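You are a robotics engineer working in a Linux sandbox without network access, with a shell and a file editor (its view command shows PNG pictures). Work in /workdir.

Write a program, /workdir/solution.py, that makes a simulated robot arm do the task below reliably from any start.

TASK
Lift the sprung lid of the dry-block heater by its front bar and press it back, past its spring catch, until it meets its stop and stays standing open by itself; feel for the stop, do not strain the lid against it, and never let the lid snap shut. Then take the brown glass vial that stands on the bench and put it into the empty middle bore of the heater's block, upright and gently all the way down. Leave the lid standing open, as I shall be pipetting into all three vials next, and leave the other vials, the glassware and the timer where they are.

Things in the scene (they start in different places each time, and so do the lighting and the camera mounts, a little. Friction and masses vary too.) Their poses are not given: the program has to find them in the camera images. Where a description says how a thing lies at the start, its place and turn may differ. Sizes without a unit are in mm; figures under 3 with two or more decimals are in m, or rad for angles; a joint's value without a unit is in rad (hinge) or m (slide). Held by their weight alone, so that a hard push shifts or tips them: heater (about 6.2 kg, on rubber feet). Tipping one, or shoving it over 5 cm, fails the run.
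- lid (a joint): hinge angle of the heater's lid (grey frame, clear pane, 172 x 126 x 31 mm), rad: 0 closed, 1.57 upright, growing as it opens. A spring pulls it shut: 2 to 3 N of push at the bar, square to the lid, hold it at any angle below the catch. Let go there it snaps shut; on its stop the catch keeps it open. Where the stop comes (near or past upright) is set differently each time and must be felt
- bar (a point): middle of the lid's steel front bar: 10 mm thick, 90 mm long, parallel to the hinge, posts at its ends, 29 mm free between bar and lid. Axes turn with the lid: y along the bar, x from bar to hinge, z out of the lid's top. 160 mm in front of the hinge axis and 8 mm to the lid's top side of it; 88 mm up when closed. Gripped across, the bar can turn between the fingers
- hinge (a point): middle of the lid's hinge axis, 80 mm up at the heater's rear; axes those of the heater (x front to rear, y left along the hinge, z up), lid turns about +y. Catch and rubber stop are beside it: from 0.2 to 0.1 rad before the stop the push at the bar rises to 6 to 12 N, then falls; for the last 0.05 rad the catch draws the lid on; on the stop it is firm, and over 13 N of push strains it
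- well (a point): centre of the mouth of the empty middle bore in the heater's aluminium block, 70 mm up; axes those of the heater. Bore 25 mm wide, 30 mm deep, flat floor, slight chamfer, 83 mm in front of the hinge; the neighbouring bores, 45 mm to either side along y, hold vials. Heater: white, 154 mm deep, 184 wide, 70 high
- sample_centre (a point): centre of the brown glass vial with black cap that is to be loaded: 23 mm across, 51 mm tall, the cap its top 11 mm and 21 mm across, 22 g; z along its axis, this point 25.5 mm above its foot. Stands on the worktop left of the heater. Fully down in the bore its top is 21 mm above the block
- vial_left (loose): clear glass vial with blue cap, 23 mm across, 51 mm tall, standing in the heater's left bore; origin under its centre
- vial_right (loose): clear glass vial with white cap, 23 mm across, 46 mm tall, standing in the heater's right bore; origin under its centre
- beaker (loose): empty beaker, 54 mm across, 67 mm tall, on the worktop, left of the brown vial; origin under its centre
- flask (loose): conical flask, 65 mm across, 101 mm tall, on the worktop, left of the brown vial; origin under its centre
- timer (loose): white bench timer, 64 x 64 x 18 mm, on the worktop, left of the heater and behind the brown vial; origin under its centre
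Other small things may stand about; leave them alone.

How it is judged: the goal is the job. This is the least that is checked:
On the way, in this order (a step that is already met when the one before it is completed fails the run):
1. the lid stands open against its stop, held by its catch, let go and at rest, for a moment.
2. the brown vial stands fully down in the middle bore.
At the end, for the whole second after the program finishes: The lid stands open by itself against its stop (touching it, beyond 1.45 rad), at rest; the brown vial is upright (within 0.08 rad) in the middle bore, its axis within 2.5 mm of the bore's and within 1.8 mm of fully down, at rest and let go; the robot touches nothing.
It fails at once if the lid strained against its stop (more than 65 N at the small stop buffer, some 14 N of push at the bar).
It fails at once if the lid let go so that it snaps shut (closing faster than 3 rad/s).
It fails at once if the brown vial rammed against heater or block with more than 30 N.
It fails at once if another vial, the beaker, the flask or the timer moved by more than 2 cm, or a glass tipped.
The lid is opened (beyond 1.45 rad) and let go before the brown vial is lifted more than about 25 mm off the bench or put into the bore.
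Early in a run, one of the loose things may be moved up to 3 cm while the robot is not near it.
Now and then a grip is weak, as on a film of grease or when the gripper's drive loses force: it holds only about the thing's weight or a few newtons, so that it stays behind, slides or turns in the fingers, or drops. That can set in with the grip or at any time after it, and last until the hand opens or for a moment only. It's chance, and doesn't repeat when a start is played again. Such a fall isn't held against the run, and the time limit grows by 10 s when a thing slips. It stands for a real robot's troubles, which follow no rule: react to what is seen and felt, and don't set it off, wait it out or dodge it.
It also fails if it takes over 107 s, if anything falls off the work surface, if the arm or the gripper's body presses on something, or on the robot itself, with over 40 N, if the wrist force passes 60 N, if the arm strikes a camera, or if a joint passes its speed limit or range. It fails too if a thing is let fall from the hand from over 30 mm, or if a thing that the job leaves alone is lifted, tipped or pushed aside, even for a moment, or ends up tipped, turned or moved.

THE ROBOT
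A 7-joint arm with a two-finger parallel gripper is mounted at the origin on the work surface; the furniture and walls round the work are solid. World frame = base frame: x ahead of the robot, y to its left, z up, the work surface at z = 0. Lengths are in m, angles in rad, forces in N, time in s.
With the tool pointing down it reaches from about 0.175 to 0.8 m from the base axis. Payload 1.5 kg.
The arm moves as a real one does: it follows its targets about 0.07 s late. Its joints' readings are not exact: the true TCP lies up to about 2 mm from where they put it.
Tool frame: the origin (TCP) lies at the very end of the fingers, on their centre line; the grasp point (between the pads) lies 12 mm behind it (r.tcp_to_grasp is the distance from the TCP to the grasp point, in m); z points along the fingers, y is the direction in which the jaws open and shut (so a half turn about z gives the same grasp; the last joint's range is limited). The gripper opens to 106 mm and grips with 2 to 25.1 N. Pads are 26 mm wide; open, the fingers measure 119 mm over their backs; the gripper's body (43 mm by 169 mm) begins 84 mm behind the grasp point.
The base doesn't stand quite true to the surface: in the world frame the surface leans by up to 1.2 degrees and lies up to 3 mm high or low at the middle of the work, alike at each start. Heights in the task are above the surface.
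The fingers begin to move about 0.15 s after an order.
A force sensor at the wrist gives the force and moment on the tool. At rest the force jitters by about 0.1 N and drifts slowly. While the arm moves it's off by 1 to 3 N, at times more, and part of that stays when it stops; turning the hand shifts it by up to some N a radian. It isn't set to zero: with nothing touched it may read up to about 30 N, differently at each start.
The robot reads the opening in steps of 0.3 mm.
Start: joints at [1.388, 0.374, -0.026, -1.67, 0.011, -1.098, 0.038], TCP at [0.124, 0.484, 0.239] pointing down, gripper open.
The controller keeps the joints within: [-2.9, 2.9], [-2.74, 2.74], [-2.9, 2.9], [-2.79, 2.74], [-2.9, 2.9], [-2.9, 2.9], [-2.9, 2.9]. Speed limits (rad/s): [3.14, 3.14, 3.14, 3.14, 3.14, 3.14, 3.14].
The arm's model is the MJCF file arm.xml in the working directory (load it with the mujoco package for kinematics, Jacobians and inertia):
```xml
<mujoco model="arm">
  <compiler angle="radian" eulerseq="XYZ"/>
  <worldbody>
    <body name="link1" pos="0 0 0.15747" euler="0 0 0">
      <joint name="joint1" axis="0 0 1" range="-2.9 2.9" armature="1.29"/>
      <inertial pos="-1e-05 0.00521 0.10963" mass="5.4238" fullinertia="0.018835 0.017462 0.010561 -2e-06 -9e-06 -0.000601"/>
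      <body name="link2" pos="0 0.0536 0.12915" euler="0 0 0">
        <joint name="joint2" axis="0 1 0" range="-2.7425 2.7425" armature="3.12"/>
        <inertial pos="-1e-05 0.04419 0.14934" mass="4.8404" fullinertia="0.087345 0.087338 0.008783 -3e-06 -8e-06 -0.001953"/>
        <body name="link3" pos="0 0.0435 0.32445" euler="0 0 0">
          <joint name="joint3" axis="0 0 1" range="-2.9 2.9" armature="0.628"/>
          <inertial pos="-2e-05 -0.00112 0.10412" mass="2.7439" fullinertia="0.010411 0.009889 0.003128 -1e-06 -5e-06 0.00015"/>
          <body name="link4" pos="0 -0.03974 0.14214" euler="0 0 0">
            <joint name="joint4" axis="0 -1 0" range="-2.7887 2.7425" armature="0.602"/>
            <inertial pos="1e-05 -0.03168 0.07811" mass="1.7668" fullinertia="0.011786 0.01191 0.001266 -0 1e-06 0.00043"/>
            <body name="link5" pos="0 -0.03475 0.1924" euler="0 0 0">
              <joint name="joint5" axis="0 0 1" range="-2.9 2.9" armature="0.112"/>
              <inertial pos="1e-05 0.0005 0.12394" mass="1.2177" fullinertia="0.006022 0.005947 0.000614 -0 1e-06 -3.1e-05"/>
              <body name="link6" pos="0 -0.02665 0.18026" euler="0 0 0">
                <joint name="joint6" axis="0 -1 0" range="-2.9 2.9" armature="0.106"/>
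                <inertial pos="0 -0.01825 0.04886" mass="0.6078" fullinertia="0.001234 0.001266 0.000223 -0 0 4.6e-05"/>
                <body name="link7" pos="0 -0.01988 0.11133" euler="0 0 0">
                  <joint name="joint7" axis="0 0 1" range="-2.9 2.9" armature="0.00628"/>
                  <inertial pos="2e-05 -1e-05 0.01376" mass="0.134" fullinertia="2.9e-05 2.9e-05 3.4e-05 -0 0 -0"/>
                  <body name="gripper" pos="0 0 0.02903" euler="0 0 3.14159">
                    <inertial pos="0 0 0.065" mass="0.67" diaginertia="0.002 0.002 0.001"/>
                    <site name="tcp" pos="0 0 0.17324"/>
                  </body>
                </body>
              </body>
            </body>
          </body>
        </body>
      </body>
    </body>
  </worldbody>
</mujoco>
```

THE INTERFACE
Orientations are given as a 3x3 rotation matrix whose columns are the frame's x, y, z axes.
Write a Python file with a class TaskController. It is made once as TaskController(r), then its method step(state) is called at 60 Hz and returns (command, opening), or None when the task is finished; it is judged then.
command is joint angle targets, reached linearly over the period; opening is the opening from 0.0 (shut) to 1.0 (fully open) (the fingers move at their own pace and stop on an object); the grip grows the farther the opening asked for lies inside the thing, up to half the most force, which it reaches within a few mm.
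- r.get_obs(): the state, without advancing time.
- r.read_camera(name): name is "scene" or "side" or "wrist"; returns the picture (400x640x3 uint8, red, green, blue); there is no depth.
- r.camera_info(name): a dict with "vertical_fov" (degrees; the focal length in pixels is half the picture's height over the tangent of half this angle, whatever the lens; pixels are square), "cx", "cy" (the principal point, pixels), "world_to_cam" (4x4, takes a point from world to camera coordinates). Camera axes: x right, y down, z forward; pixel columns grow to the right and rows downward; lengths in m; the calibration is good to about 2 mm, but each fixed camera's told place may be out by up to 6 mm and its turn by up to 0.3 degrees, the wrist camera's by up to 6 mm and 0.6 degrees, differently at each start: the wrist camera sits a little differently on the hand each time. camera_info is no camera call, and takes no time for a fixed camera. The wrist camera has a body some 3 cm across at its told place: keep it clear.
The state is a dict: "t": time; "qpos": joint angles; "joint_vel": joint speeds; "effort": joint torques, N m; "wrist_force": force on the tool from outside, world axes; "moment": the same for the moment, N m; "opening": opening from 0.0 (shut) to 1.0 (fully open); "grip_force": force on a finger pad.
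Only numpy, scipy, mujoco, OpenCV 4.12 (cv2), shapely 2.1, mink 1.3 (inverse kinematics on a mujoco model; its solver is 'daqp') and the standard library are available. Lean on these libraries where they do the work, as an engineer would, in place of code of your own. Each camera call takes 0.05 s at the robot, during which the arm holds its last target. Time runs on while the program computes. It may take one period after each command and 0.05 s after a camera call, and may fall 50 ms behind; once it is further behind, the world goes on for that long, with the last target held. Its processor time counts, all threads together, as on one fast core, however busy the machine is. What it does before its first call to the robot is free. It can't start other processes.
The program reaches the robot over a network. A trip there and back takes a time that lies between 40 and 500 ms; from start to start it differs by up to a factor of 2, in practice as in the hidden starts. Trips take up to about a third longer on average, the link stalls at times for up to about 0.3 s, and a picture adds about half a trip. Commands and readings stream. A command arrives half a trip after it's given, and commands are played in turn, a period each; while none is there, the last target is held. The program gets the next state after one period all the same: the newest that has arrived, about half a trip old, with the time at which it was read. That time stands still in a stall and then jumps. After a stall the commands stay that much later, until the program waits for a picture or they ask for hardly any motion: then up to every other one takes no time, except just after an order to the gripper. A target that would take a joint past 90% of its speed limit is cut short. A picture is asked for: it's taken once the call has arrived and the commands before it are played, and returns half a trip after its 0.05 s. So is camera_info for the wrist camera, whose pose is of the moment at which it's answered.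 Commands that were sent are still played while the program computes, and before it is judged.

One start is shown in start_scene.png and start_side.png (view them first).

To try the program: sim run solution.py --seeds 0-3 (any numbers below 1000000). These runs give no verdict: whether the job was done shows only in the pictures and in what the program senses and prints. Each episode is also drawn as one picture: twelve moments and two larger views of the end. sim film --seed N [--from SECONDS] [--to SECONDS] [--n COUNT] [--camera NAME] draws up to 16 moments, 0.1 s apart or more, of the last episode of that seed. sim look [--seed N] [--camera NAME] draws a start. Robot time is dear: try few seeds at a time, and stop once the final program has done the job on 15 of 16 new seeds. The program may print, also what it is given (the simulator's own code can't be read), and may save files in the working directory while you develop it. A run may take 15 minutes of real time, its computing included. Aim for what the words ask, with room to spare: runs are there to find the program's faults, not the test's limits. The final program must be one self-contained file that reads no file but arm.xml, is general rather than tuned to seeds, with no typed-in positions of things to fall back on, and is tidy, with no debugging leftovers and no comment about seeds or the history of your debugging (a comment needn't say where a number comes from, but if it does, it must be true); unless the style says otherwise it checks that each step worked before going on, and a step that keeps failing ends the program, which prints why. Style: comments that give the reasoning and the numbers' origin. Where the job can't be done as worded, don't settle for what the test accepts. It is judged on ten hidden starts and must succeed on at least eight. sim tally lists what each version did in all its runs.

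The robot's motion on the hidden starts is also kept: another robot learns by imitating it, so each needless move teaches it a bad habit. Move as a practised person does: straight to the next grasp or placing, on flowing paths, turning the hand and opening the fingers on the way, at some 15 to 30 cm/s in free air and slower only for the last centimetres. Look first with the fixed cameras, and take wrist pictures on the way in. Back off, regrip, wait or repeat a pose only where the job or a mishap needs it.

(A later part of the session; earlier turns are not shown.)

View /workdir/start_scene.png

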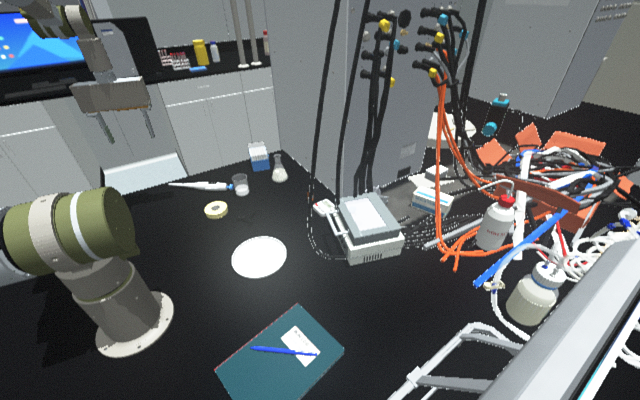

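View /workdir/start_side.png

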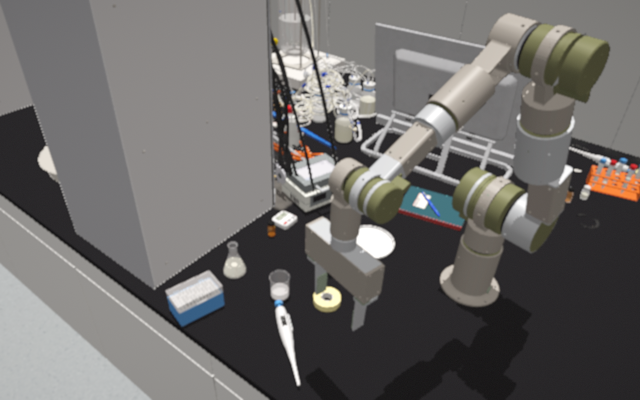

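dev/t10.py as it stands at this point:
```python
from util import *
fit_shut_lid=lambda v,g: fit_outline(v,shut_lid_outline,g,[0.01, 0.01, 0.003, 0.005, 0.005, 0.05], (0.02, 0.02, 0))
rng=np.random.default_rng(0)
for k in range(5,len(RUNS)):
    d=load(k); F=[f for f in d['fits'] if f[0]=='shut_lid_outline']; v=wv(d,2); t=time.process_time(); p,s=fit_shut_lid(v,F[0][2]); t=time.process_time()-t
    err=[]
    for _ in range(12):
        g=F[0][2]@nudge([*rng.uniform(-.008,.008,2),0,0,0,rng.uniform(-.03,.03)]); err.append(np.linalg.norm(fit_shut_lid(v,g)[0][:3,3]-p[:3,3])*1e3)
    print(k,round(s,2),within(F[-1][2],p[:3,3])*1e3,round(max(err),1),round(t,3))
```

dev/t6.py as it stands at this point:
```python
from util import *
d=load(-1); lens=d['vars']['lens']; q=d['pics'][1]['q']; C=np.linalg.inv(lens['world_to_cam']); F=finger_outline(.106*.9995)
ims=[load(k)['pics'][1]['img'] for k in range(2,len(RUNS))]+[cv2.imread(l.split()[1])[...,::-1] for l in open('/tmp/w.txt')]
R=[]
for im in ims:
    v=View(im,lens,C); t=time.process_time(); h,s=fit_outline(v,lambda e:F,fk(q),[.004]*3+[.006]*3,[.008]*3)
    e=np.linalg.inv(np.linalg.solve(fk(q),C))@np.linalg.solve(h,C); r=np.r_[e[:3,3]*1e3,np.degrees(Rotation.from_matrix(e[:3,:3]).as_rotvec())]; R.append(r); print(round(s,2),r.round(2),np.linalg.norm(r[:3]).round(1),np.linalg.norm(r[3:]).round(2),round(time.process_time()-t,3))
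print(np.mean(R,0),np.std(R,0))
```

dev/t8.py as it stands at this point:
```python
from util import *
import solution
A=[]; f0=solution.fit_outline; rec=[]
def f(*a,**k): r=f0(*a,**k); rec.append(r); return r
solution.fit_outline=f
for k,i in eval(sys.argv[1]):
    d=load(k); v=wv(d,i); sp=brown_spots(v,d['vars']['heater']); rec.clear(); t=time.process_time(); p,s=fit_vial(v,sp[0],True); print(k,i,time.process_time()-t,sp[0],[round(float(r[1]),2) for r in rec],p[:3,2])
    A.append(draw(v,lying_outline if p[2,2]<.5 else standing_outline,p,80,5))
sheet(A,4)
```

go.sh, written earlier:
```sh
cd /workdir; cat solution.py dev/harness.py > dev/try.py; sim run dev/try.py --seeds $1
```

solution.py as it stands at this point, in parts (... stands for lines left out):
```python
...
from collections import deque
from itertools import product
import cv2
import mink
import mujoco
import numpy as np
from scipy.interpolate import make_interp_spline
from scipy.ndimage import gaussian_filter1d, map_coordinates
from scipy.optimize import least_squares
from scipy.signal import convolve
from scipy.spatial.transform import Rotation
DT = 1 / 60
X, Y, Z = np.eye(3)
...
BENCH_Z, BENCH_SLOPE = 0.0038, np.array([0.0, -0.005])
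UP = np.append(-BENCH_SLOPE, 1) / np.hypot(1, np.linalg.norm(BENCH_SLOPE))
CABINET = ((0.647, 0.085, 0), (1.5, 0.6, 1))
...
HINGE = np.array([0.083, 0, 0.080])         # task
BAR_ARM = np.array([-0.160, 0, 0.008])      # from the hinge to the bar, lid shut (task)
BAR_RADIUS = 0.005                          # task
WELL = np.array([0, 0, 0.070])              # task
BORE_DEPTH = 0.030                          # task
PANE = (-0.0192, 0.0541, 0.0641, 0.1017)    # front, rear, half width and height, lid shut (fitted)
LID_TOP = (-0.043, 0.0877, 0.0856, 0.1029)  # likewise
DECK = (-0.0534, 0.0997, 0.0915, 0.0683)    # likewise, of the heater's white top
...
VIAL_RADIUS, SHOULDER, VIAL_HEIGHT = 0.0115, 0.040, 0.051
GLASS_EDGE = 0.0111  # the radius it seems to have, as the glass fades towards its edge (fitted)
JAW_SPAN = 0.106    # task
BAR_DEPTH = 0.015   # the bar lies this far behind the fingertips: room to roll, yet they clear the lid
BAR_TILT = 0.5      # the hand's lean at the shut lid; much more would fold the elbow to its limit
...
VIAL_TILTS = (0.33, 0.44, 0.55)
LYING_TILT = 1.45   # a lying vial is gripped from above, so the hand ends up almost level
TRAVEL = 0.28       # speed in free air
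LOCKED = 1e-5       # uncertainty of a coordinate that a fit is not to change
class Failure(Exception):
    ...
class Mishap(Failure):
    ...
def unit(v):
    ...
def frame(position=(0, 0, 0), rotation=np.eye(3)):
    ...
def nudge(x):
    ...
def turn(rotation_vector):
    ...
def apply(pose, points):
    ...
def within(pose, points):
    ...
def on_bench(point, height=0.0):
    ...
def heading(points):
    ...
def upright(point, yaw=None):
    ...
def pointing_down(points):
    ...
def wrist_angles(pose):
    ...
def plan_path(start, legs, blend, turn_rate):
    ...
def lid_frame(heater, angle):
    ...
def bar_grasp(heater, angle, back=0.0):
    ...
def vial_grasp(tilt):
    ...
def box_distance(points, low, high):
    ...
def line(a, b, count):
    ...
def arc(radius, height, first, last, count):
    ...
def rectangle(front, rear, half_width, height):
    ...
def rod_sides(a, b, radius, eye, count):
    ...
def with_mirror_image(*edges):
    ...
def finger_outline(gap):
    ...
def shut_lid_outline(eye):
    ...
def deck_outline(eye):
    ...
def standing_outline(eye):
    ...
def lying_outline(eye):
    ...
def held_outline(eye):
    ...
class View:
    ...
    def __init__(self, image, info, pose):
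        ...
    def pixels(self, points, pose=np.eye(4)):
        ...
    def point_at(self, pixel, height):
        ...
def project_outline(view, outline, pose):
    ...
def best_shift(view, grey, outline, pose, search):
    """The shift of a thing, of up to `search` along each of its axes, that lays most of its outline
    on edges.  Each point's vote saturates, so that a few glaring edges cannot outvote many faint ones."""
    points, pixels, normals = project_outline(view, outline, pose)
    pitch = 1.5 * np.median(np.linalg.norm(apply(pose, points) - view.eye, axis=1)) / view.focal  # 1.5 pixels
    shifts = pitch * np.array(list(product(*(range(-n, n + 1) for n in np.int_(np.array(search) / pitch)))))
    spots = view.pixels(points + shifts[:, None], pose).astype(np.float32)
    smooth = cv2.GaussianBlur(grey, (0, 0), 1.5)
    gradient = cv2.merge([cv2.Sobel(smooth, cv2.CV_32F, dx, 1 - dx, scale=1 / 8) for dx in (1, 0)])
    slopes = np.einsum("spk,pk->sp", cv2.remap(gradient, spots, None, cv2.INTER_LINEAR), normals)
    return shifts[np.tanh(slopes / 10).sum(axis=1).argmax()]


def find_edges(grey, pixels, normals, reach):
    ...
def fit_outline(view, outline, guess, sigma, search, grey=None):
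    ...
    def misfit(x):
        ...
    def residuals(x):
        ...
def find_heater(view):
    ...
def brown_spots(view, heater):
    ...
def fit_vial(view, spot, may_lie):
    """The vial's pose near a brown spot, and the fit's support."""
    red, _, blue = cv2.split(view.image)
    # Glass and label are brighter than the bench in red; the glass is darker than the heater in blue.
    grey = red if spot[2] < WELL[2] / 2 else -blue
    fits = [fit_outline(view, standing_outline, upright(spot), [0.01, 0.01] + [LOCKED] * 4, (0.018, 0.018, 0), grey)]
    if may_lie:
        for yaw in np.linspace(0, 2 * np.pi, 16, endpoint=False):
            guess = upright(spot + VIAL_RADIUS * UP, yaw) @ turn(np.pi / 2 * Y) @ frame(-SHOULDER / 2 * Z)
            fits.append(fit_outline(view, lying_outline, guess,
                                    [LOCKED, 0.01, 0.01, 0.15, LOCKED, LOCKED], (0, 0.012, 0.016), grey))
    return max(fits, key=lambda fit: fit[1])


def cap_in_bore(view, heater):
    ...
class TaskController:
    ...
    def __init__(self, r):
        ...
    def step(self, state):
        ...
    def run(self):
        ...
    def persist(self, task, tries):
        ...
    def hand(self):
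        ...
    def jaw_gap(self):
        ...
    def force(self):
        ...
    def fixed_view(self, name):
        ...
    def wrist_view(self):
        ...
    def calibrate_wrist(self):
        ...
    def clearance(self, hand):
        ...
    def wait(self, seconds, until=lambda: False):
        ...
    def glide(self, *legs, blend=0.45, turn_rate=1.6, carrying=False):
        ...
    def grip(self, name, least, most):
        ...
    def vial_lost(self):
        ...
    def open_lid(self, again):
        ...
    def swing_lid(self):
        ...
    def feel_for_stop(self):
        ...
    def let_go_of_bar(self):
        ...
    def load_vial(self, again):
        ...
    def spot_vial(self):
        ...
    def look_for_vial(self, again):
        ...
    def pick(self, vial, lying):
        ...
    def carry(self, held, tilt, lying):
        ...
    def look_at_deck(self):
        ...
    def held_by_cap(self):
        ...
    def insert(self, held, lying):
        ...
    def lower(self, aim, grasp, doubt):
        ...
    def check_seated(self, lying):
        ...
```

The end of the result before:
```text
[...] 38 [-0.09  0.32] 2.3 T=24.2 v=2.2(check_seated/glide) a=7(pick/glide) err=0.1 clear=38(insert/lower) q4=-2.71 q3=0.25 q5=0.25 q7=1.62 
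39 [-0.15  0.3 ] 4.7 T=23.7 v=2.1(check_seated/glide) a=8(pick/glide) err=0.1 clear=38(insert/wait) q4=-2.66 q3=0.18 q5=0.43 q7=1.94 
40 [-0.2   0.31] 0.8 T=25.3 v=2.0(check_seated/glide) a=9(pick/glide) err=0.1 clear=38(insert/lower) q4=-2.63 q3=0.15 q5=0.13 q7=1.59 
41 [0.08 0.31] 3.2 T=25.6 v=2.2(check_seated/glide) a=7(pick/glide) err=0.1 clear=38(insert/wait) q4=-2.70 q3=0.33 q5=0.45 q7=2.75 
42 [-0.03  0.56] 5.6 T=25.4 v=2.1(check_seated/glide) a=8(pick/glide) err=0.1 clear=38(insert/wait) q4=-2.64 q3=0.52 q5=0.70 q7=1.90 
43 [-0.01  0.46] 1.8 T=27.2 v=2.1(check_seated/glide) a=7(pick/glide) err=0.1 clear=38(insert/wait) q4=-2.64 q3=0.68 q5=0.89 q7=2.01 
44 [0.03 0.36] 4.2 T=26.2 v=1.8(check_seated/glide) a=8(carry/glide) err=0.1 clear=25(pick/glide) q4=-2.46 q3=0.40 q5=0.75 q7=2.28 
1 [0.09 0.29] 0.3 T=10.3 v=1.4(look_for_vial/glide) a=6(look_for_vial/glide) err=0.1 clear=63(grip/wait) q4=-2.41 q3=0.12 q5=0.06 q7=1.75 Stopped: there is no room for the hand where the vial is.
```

```bash
cd /workdir; python - <<'E'
s=open('solution.py').read()
def rep(a,b):
    global s
    assert s.count(a)==1,(a,s.count(a)); s=s.replace(a,b)
rep("pitch = 1.5 * np.median","pitch = 2 * np.median"); rep("# 1.5 pixels","# two pixels")
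rep('''    # Glass and label are brighter than the bench in red; the glass is darker than the heater in blue.
    grey = red if spot[2] < WELL[2] / 2 else -blue''','''    # In red, glass and label are brighter than the bench; on the white heater only the tint tells.
    grey = red if spot[2] < WELL[2] / 2 else red - blue''')
open('solution.py','w').write(s)
E
cd dev; python t10.py; python t6.py | awk '{printf "%s/%s ", $1, $NF}'; python t8.py "[(9,8),(10,8),(11,8),(12,8),(1,6),(2,4),(3,4),(1,4),(0,13)]"; sh go.sh 11-18; python rep.py 8
```

```text
5 0.83 [-0.0023  0.001   0.0014] 0.0 0.042
6 0.72 [-0.0111  0.0038  0.006 ] 0.0 0.019
7 0.86 [ 0.0068 -0.0043 -0.004 ] 0.0 0.02
8 0.78 [-0.0055  0.0049  0.0036] 8.3 0.021
9 0.77 [-0.0293  0.015   0.0168] 0.1 0.025
10 0.91 [-0.0064  0.0094  0.0075] 0.0 0.02
11 0.86 [ 0.0031 -0.0027 -0.0024] 0.0 0.02
12 0.82 [ 0.0909 -7.8179 -0.1539] 0.0 0.018
0.92/0.178 0.9/0.106 0.9/0.11 0.85/0.118 0.9/0.12 0.84/0.116 0.88/0.12 0.9/0.115 0.88/0.123 0.9/0.124 0.9/0.114 0.81/0.13 0.89/0.132 0.88/0.122 0.88/0.118 0.89/0.117 0.9/0.103 0.86/0.083 0.92/0.079 0.88/0.093 0.87/0.09 0.9/0.083 0.88/0.088 0.92/0.083 0.91/0.081 0.9/0.083 0.92/0.083 0.92/0.086 0.82/0.08 0.89/0.087 0.9/0.086 [-0.1322/0.2719] 9 8 0.2271620200000002 [0.4603 0.0061 0.0038] [0.43, 0.27, 0.29, 0.21, 0.48, 0.56, 0.52, 0.21, 0.19, 0.27, 0.27, 0.27, 0.27, 0.83, 0.88, 0.19, 0.23] [ 0.0745 -0.9972  0.005 ]
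10 8 0.260929285 [0.5044 0.0954 0.0033] [0.5, 0.29, 0.19, 0.54, 0.54, 0.5, 0.23, 0.27, 0.31, 0.33, 0.25, 0.29, 0.69, 0.52, 0.25, 0.35, 0.35] [-0.3511 -0.9363  0.0047]
11 8 0.2356841650000001 [0.4969 0.0749 0.0034] [0.5, 0.35, 0.44, 0.31, 0.19, 0.29, 0.54, 0.52, 0.23, 0.31, 0.42, 0.29, 0.25, 0.25, 0.81, 0.79, 0.27] [ 0.426  -0.9047  0.0045]
12 8 0.2650237249999998 [0.4871 0.0253 0.0037] [0.4, 0.31, 0.27, 0.31, 0.54, 0.52, 0.31, 0.23, 0.29, 0.33, 0.23, 0.35, 0.56, 0.83, 0.27, 0.17, 0.31] [-0.1215 -0.9926  0.005 ]
1 6 0.34150104400000014 [ 0.5362 -0.2679  0.0751] [0.47, 0.4, 0.17, 0.35, 0.25, 0.23, 0.12, 0.48, 0.5, 0.19, 0.1, 0.25, 0.25, 0.23, 0.15, 0.4, 0.85] [ 0.8923 -0.4514  0.0023]
2 4 0.24848765800000017 [ 0.4549 -0.003   0.0038] [0.93, 0.33, 0.23, 0.23, 0.19, 0.33, 0.21, 0.29, 0.19, 0.25, 0.21, 0.27, 0.25, 0.27, 0.23, 0.17, 0.33] [-0.     0.005  1.   ]
3 4 0.26903227800000007 [0.6119 0.1814 0.0029] [0.9, 0.23, 0.19, 0.17, 0.15, 0.23, 0.1, 0.31, 0.25, 0.15, 0.15, 0.23, 0.17, 0.29, 0.29, 0.12, 0.17] [-0.     0.005  1.   ]
1 4 0.224381728 [ 0.4536 -0.0038  0.0038] [0.57, 0.25, 0.19, 0.19, 0.29, 0.17, 0.27, 0.25, 0.23, 0.21, 0.21, 0.19, 0.12, 0.12, 0.25, 0.21, 0.23] [-0.     0.005  1.   ]
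0 13 0.23832536799999993 [ 0.4657 -0.012   0.0039] [0.5, 0.12, 0.12, 0.12, 0.19, 0.29, 0.27, 0.17, 0.21, 0.29, 0.15, 0.15, 0.35, 0.21, 0.25, 0.21, 0.25] [0.    0.005 1.   ]
seed 11: ran (23.45 s, 0.24 s of it while the program computed)
  peaks (forces smoothed over 0.04 s; joint_speed as a share of its limit): {'wrist_N': 14.3, 'joint_speed': 0.4}
  printed:
    Done: the lid stands open and the vial is in the middle bore.
    shut_l:0.91 <lambd:0.96 shut_l:0.86 standi:0.80 deck_o:0.76 <lambd:0.89 deck_o:0.86
    /workdir/data/run_1799224305134690286.pkl
seed 12: ran (24.76 s, 0.32 s of it while the program computed)
  peaks (forces smoothed over 0.04 s; joint_speed as a share of its limit): {'wrist_N': 14.87, 'joint_speed': 0.37}
  printed:
    Done: the lid stands open and the vial is in the middle bore.
    shut_l:0.96 <lambd:0.88 shut_l:0.80 standi:0.87 deck_o:0.77 <lambd:0.89 deck_o:0.69
    /workdir/data/run_1799224302189915993.pkl
seed 13: ran (24.34 s, 0.17 s of it while the program computed)
  peaks (forces smoothed over 0.04 s; joint_speed as a share of its limit): {'wrist_N': 10.29, 'joint_speed': 0.41}
  printed:
    Done: the lid stands open and the vial is in the middle bore.
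    shut_l:0.96 <lambd:0.91 shut_l:0.87 standi:0.87 deck_o:0.79 <lambd:0.82 deck_o:0.88
    /workdir/data/run_1799224299375587871.pkl
seed 14: ran (24.56 s, 0.12 s of it while the program computed)
  peaks (forces smoothed over 0.04 s; joint_speed as a share of its limit): {'wrist_N': 11.42, 'joint_speed': 0.44}
  printed:
    Done: the lid stands open and the vial is in the middle bore.
    shut_l:0.97 <lambd:0.90 shut_l:0.81 standi:0.87 deck_o:0.77 <lambd:0.58 deck_o:0.87
    /workdir/data/run_1799224302380455630.pkl
seed 15: ran (24.94 s, 0.07 s of it while the program computed)
  peaks (forces smoothed over 0.04 s; joint_speed as a share of its limit): {'wrist_N': 12.91, 'joint_speed': 0.36}
  printed:
    Done: the lid stands open and the vial is in the middle bore.
    shut_l:0.96 <lambd:0.82 shut_l:0.83 standi:0.87 deck_o:0.75 <lambd:0.84 deck_o:0.85
    /workdir/data/run_1799224351042233525.pkl
seed 16: ran (21.9 s, 0.12 s of it while the program computed)
  peaks (forces smoothed over 0.04 s; joint_speed as a share of its limit): {'wrist_N': 12.56, 'joint_speed': 0.36}
  printed:
    Done: the lid stands open and the vial is in the middle bore.
    shut_l:0.99 <lambd:0.89 shut_l:0.77 standi:0.83 deck_o:0.79 <lambd:0.84 deck_o:0.88
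    /workdir/data/run_1799224340966160736.pkl
seed 17: ran (26.22 s, 0.19 s of it while the program computed)
  peaks (forces smoothed over 0.04 s; joint_speed as a share of its limit): {'wrist_N': 12.36, 'joint_speed': 0.44}
  printed:
    Done: the lid stands open and the vial is in the middle bore.
    shut_l:0.94 <lambd:0.88 shut_l:0.84 standi:0.93 deck_o:0.82 <lambd:0.91 deck_o:0.86
    /workdir/data/run_1799224345049173213.pkl
seed 18: ran (25.0 s, 0.14 s of it while the program computed)
  peaks (forces smoothed over 0.04 s; joint_speed as a share of its limit): {'wrist_N': 11.94, 'joint_speed': 0.36}
  printed:
    Done: the lid stands open and the vial is in the middle bore.
    shut_l:0.99 <lambd:0.88 shut_l:0.73 standi:0.87 deck_o:0.76 <lambd:0.91 deck_o:0.85
    /workdir/data/run_1799224350056955134.pkl
seed 11 drawn, picture: /workdir/pics/film_24_11.png
seed 12 drawn, picture: /workdir/pics/film_24_12.png
seed 13 drawn, picture: /workdir/pics/film_24_13.png
seed 14 drawn, picture: /workdir/pics/film_24_14.png
seed 15 drawn, picture: /workdir/pics/film_24_15.png
seed 16 drawn, picture: /workdir/pics/film_24_16.png
seed 17 drawn, picture: /workdir/pics/film_24_17.png
seed 18 drawn, picture: /workdir/pics/film_24_18.png
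8 run
-8 T=22.8 stop=1.89 peak=9.1 onstop=4.4 gapmax=10.5 swinggrip=12.5 carrygrip=12.5 gap=22.3 lower=2.2s Fz=6.9 Fpre=1.3 clear=47(open_lid/swing_lid) q4=-2.35 qd=1.3
       deck_o [-1.4  0.3  0.4] [0.003 0.   ]       <lambd [0.1 0.  0. ] [-0.009 -0.   ]       deck_o [-0.9 -0.1 -0.7] [ 0.001 -0.   ]
-7 T=23.1 stop=1.58 peak=12.3 onstop=5.3 gapmax=10.5 swinggrip=12.5 carrygrip=12.5 gap=22.3 lower=2.5s Fz=5.1 Fpre=2.4 clear=33(load_vial/insert/lower) q4=-2.48 qd=1.1
       deck_o [-1.2  0.6  1.3] [0.001 0.004]       <lambd [-0.4  0.   0. ] [-0.011 -0.   ]       deck_o [-1.2  0.1 -0.8] [ 0.004 -0.002]
-6 T=22.9 stop=1.85 peak=9.6 onstop=4.6 gapmax=10.5 swinggrip=12.5 carrygrip=12.5 gap=22.3 lower=2.8s Fz=8.8 Fpre=8.8 clear=14(load_vial/pick/grip/wait) q4=-2.34 qd=1.4
       deck_o [-1.7  1.4  0.3] [ 0.002 -0.002]       <lambd [-0.5 -0.1  0. ] [ 0.018 -0.   ]       deck_o [-0.  -0.2 -0.3] [-0.002  0.   ]
-5 T=21.8 stop=1.71 peak=12.1 onstop=4.6 gapmax=10.5 swinggrip=12.5 carrygrip=12.5 gap=22.3 lower=2.2s Fz=6.9 Fpre=1.7 clear=46(open_lid/swing_lid) q4=-2.40 qd=1.3
       deck_o [-1.2  0.4  0.7] [0.006 0.004]       <lambd [ 0.3  0.1 -0. ] [-0.001 -0.   ]       deck_o [-0.8 -0.1 -0.7] [0.    0.003]
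-4 T=20.3 stop=1.61 peak=10.2 onstop=5.0 gapmax=10.5 swinggrip=12.5 carrygrip=12.5 gap=22.3 lower=2.1s Fz=8.1 Fpre=1.0 clear=35(load_vial/insert/wait) q4=-2.31 qd=1.1
       deck_o [-1.5  0.9  1.2] [ 0.004 -0.002]       <lambd [0.1 0.1 0. ] [-0.003 -0.   ]       deck_o [-0.9 -0.1 -0.7] [0.001 0.002]
-3 T=24.6 stop=1.98 peak=9.9 onstop=4.4 gapmax=10.5 swinggrip=12.5 carrygrip=12.5 gap=22.3 lower=2.3s Fz=8.0 Fpre=1.0 clear=44(open_lid/swing_lid) q4=-2.36 qd=1.4
       deck_o [-1.2  0.9  0.6] [ 0.006 -0.002]       <lambd [-0.6  0.1  0. ] [-0.003 -0.   ]       deck_o [-1.   0.  -0.7] [0.003 0.001]
-2 T=23.3 stop=1.98 peak=9.0 onstop=4.0 gapmax=10.5 swinggrip=12.5 carrygrip=12.5 gap=22.3 lower=2.3s Fz=10.4 Fpre=2.0 clear=35(open_lid/swing_lid) q4=-2.42 qd=1.1
       deck_o [-1.4  0.6  0.5] [0.003 0.001]       <lambd [-0.  0.  0.] [-0.006 -0.   ]       deck_o [-0.9 -0.5 -0.4] [ 0.003 -0.001]
-1 T=23.3 stop=1.90 peak=9.4 onstop=4.7 gapmax=10.5 swinggrip=12.5 carrygrip=12.5 gap=22.3 lower=2.2s Fz=10.3 Fpre=1.2 clear=43(open_lid/swing_lid) q4=-2.49 qd=1.1
       deck_o [-1.4  1.1  1.1] [ 0.004 -0.003]       <lambd [0.2 0.1 0. ] [-0.002 -0.   ]       deck_o [-1.2 -0.6 -0.6] [0.002 0.002]
```

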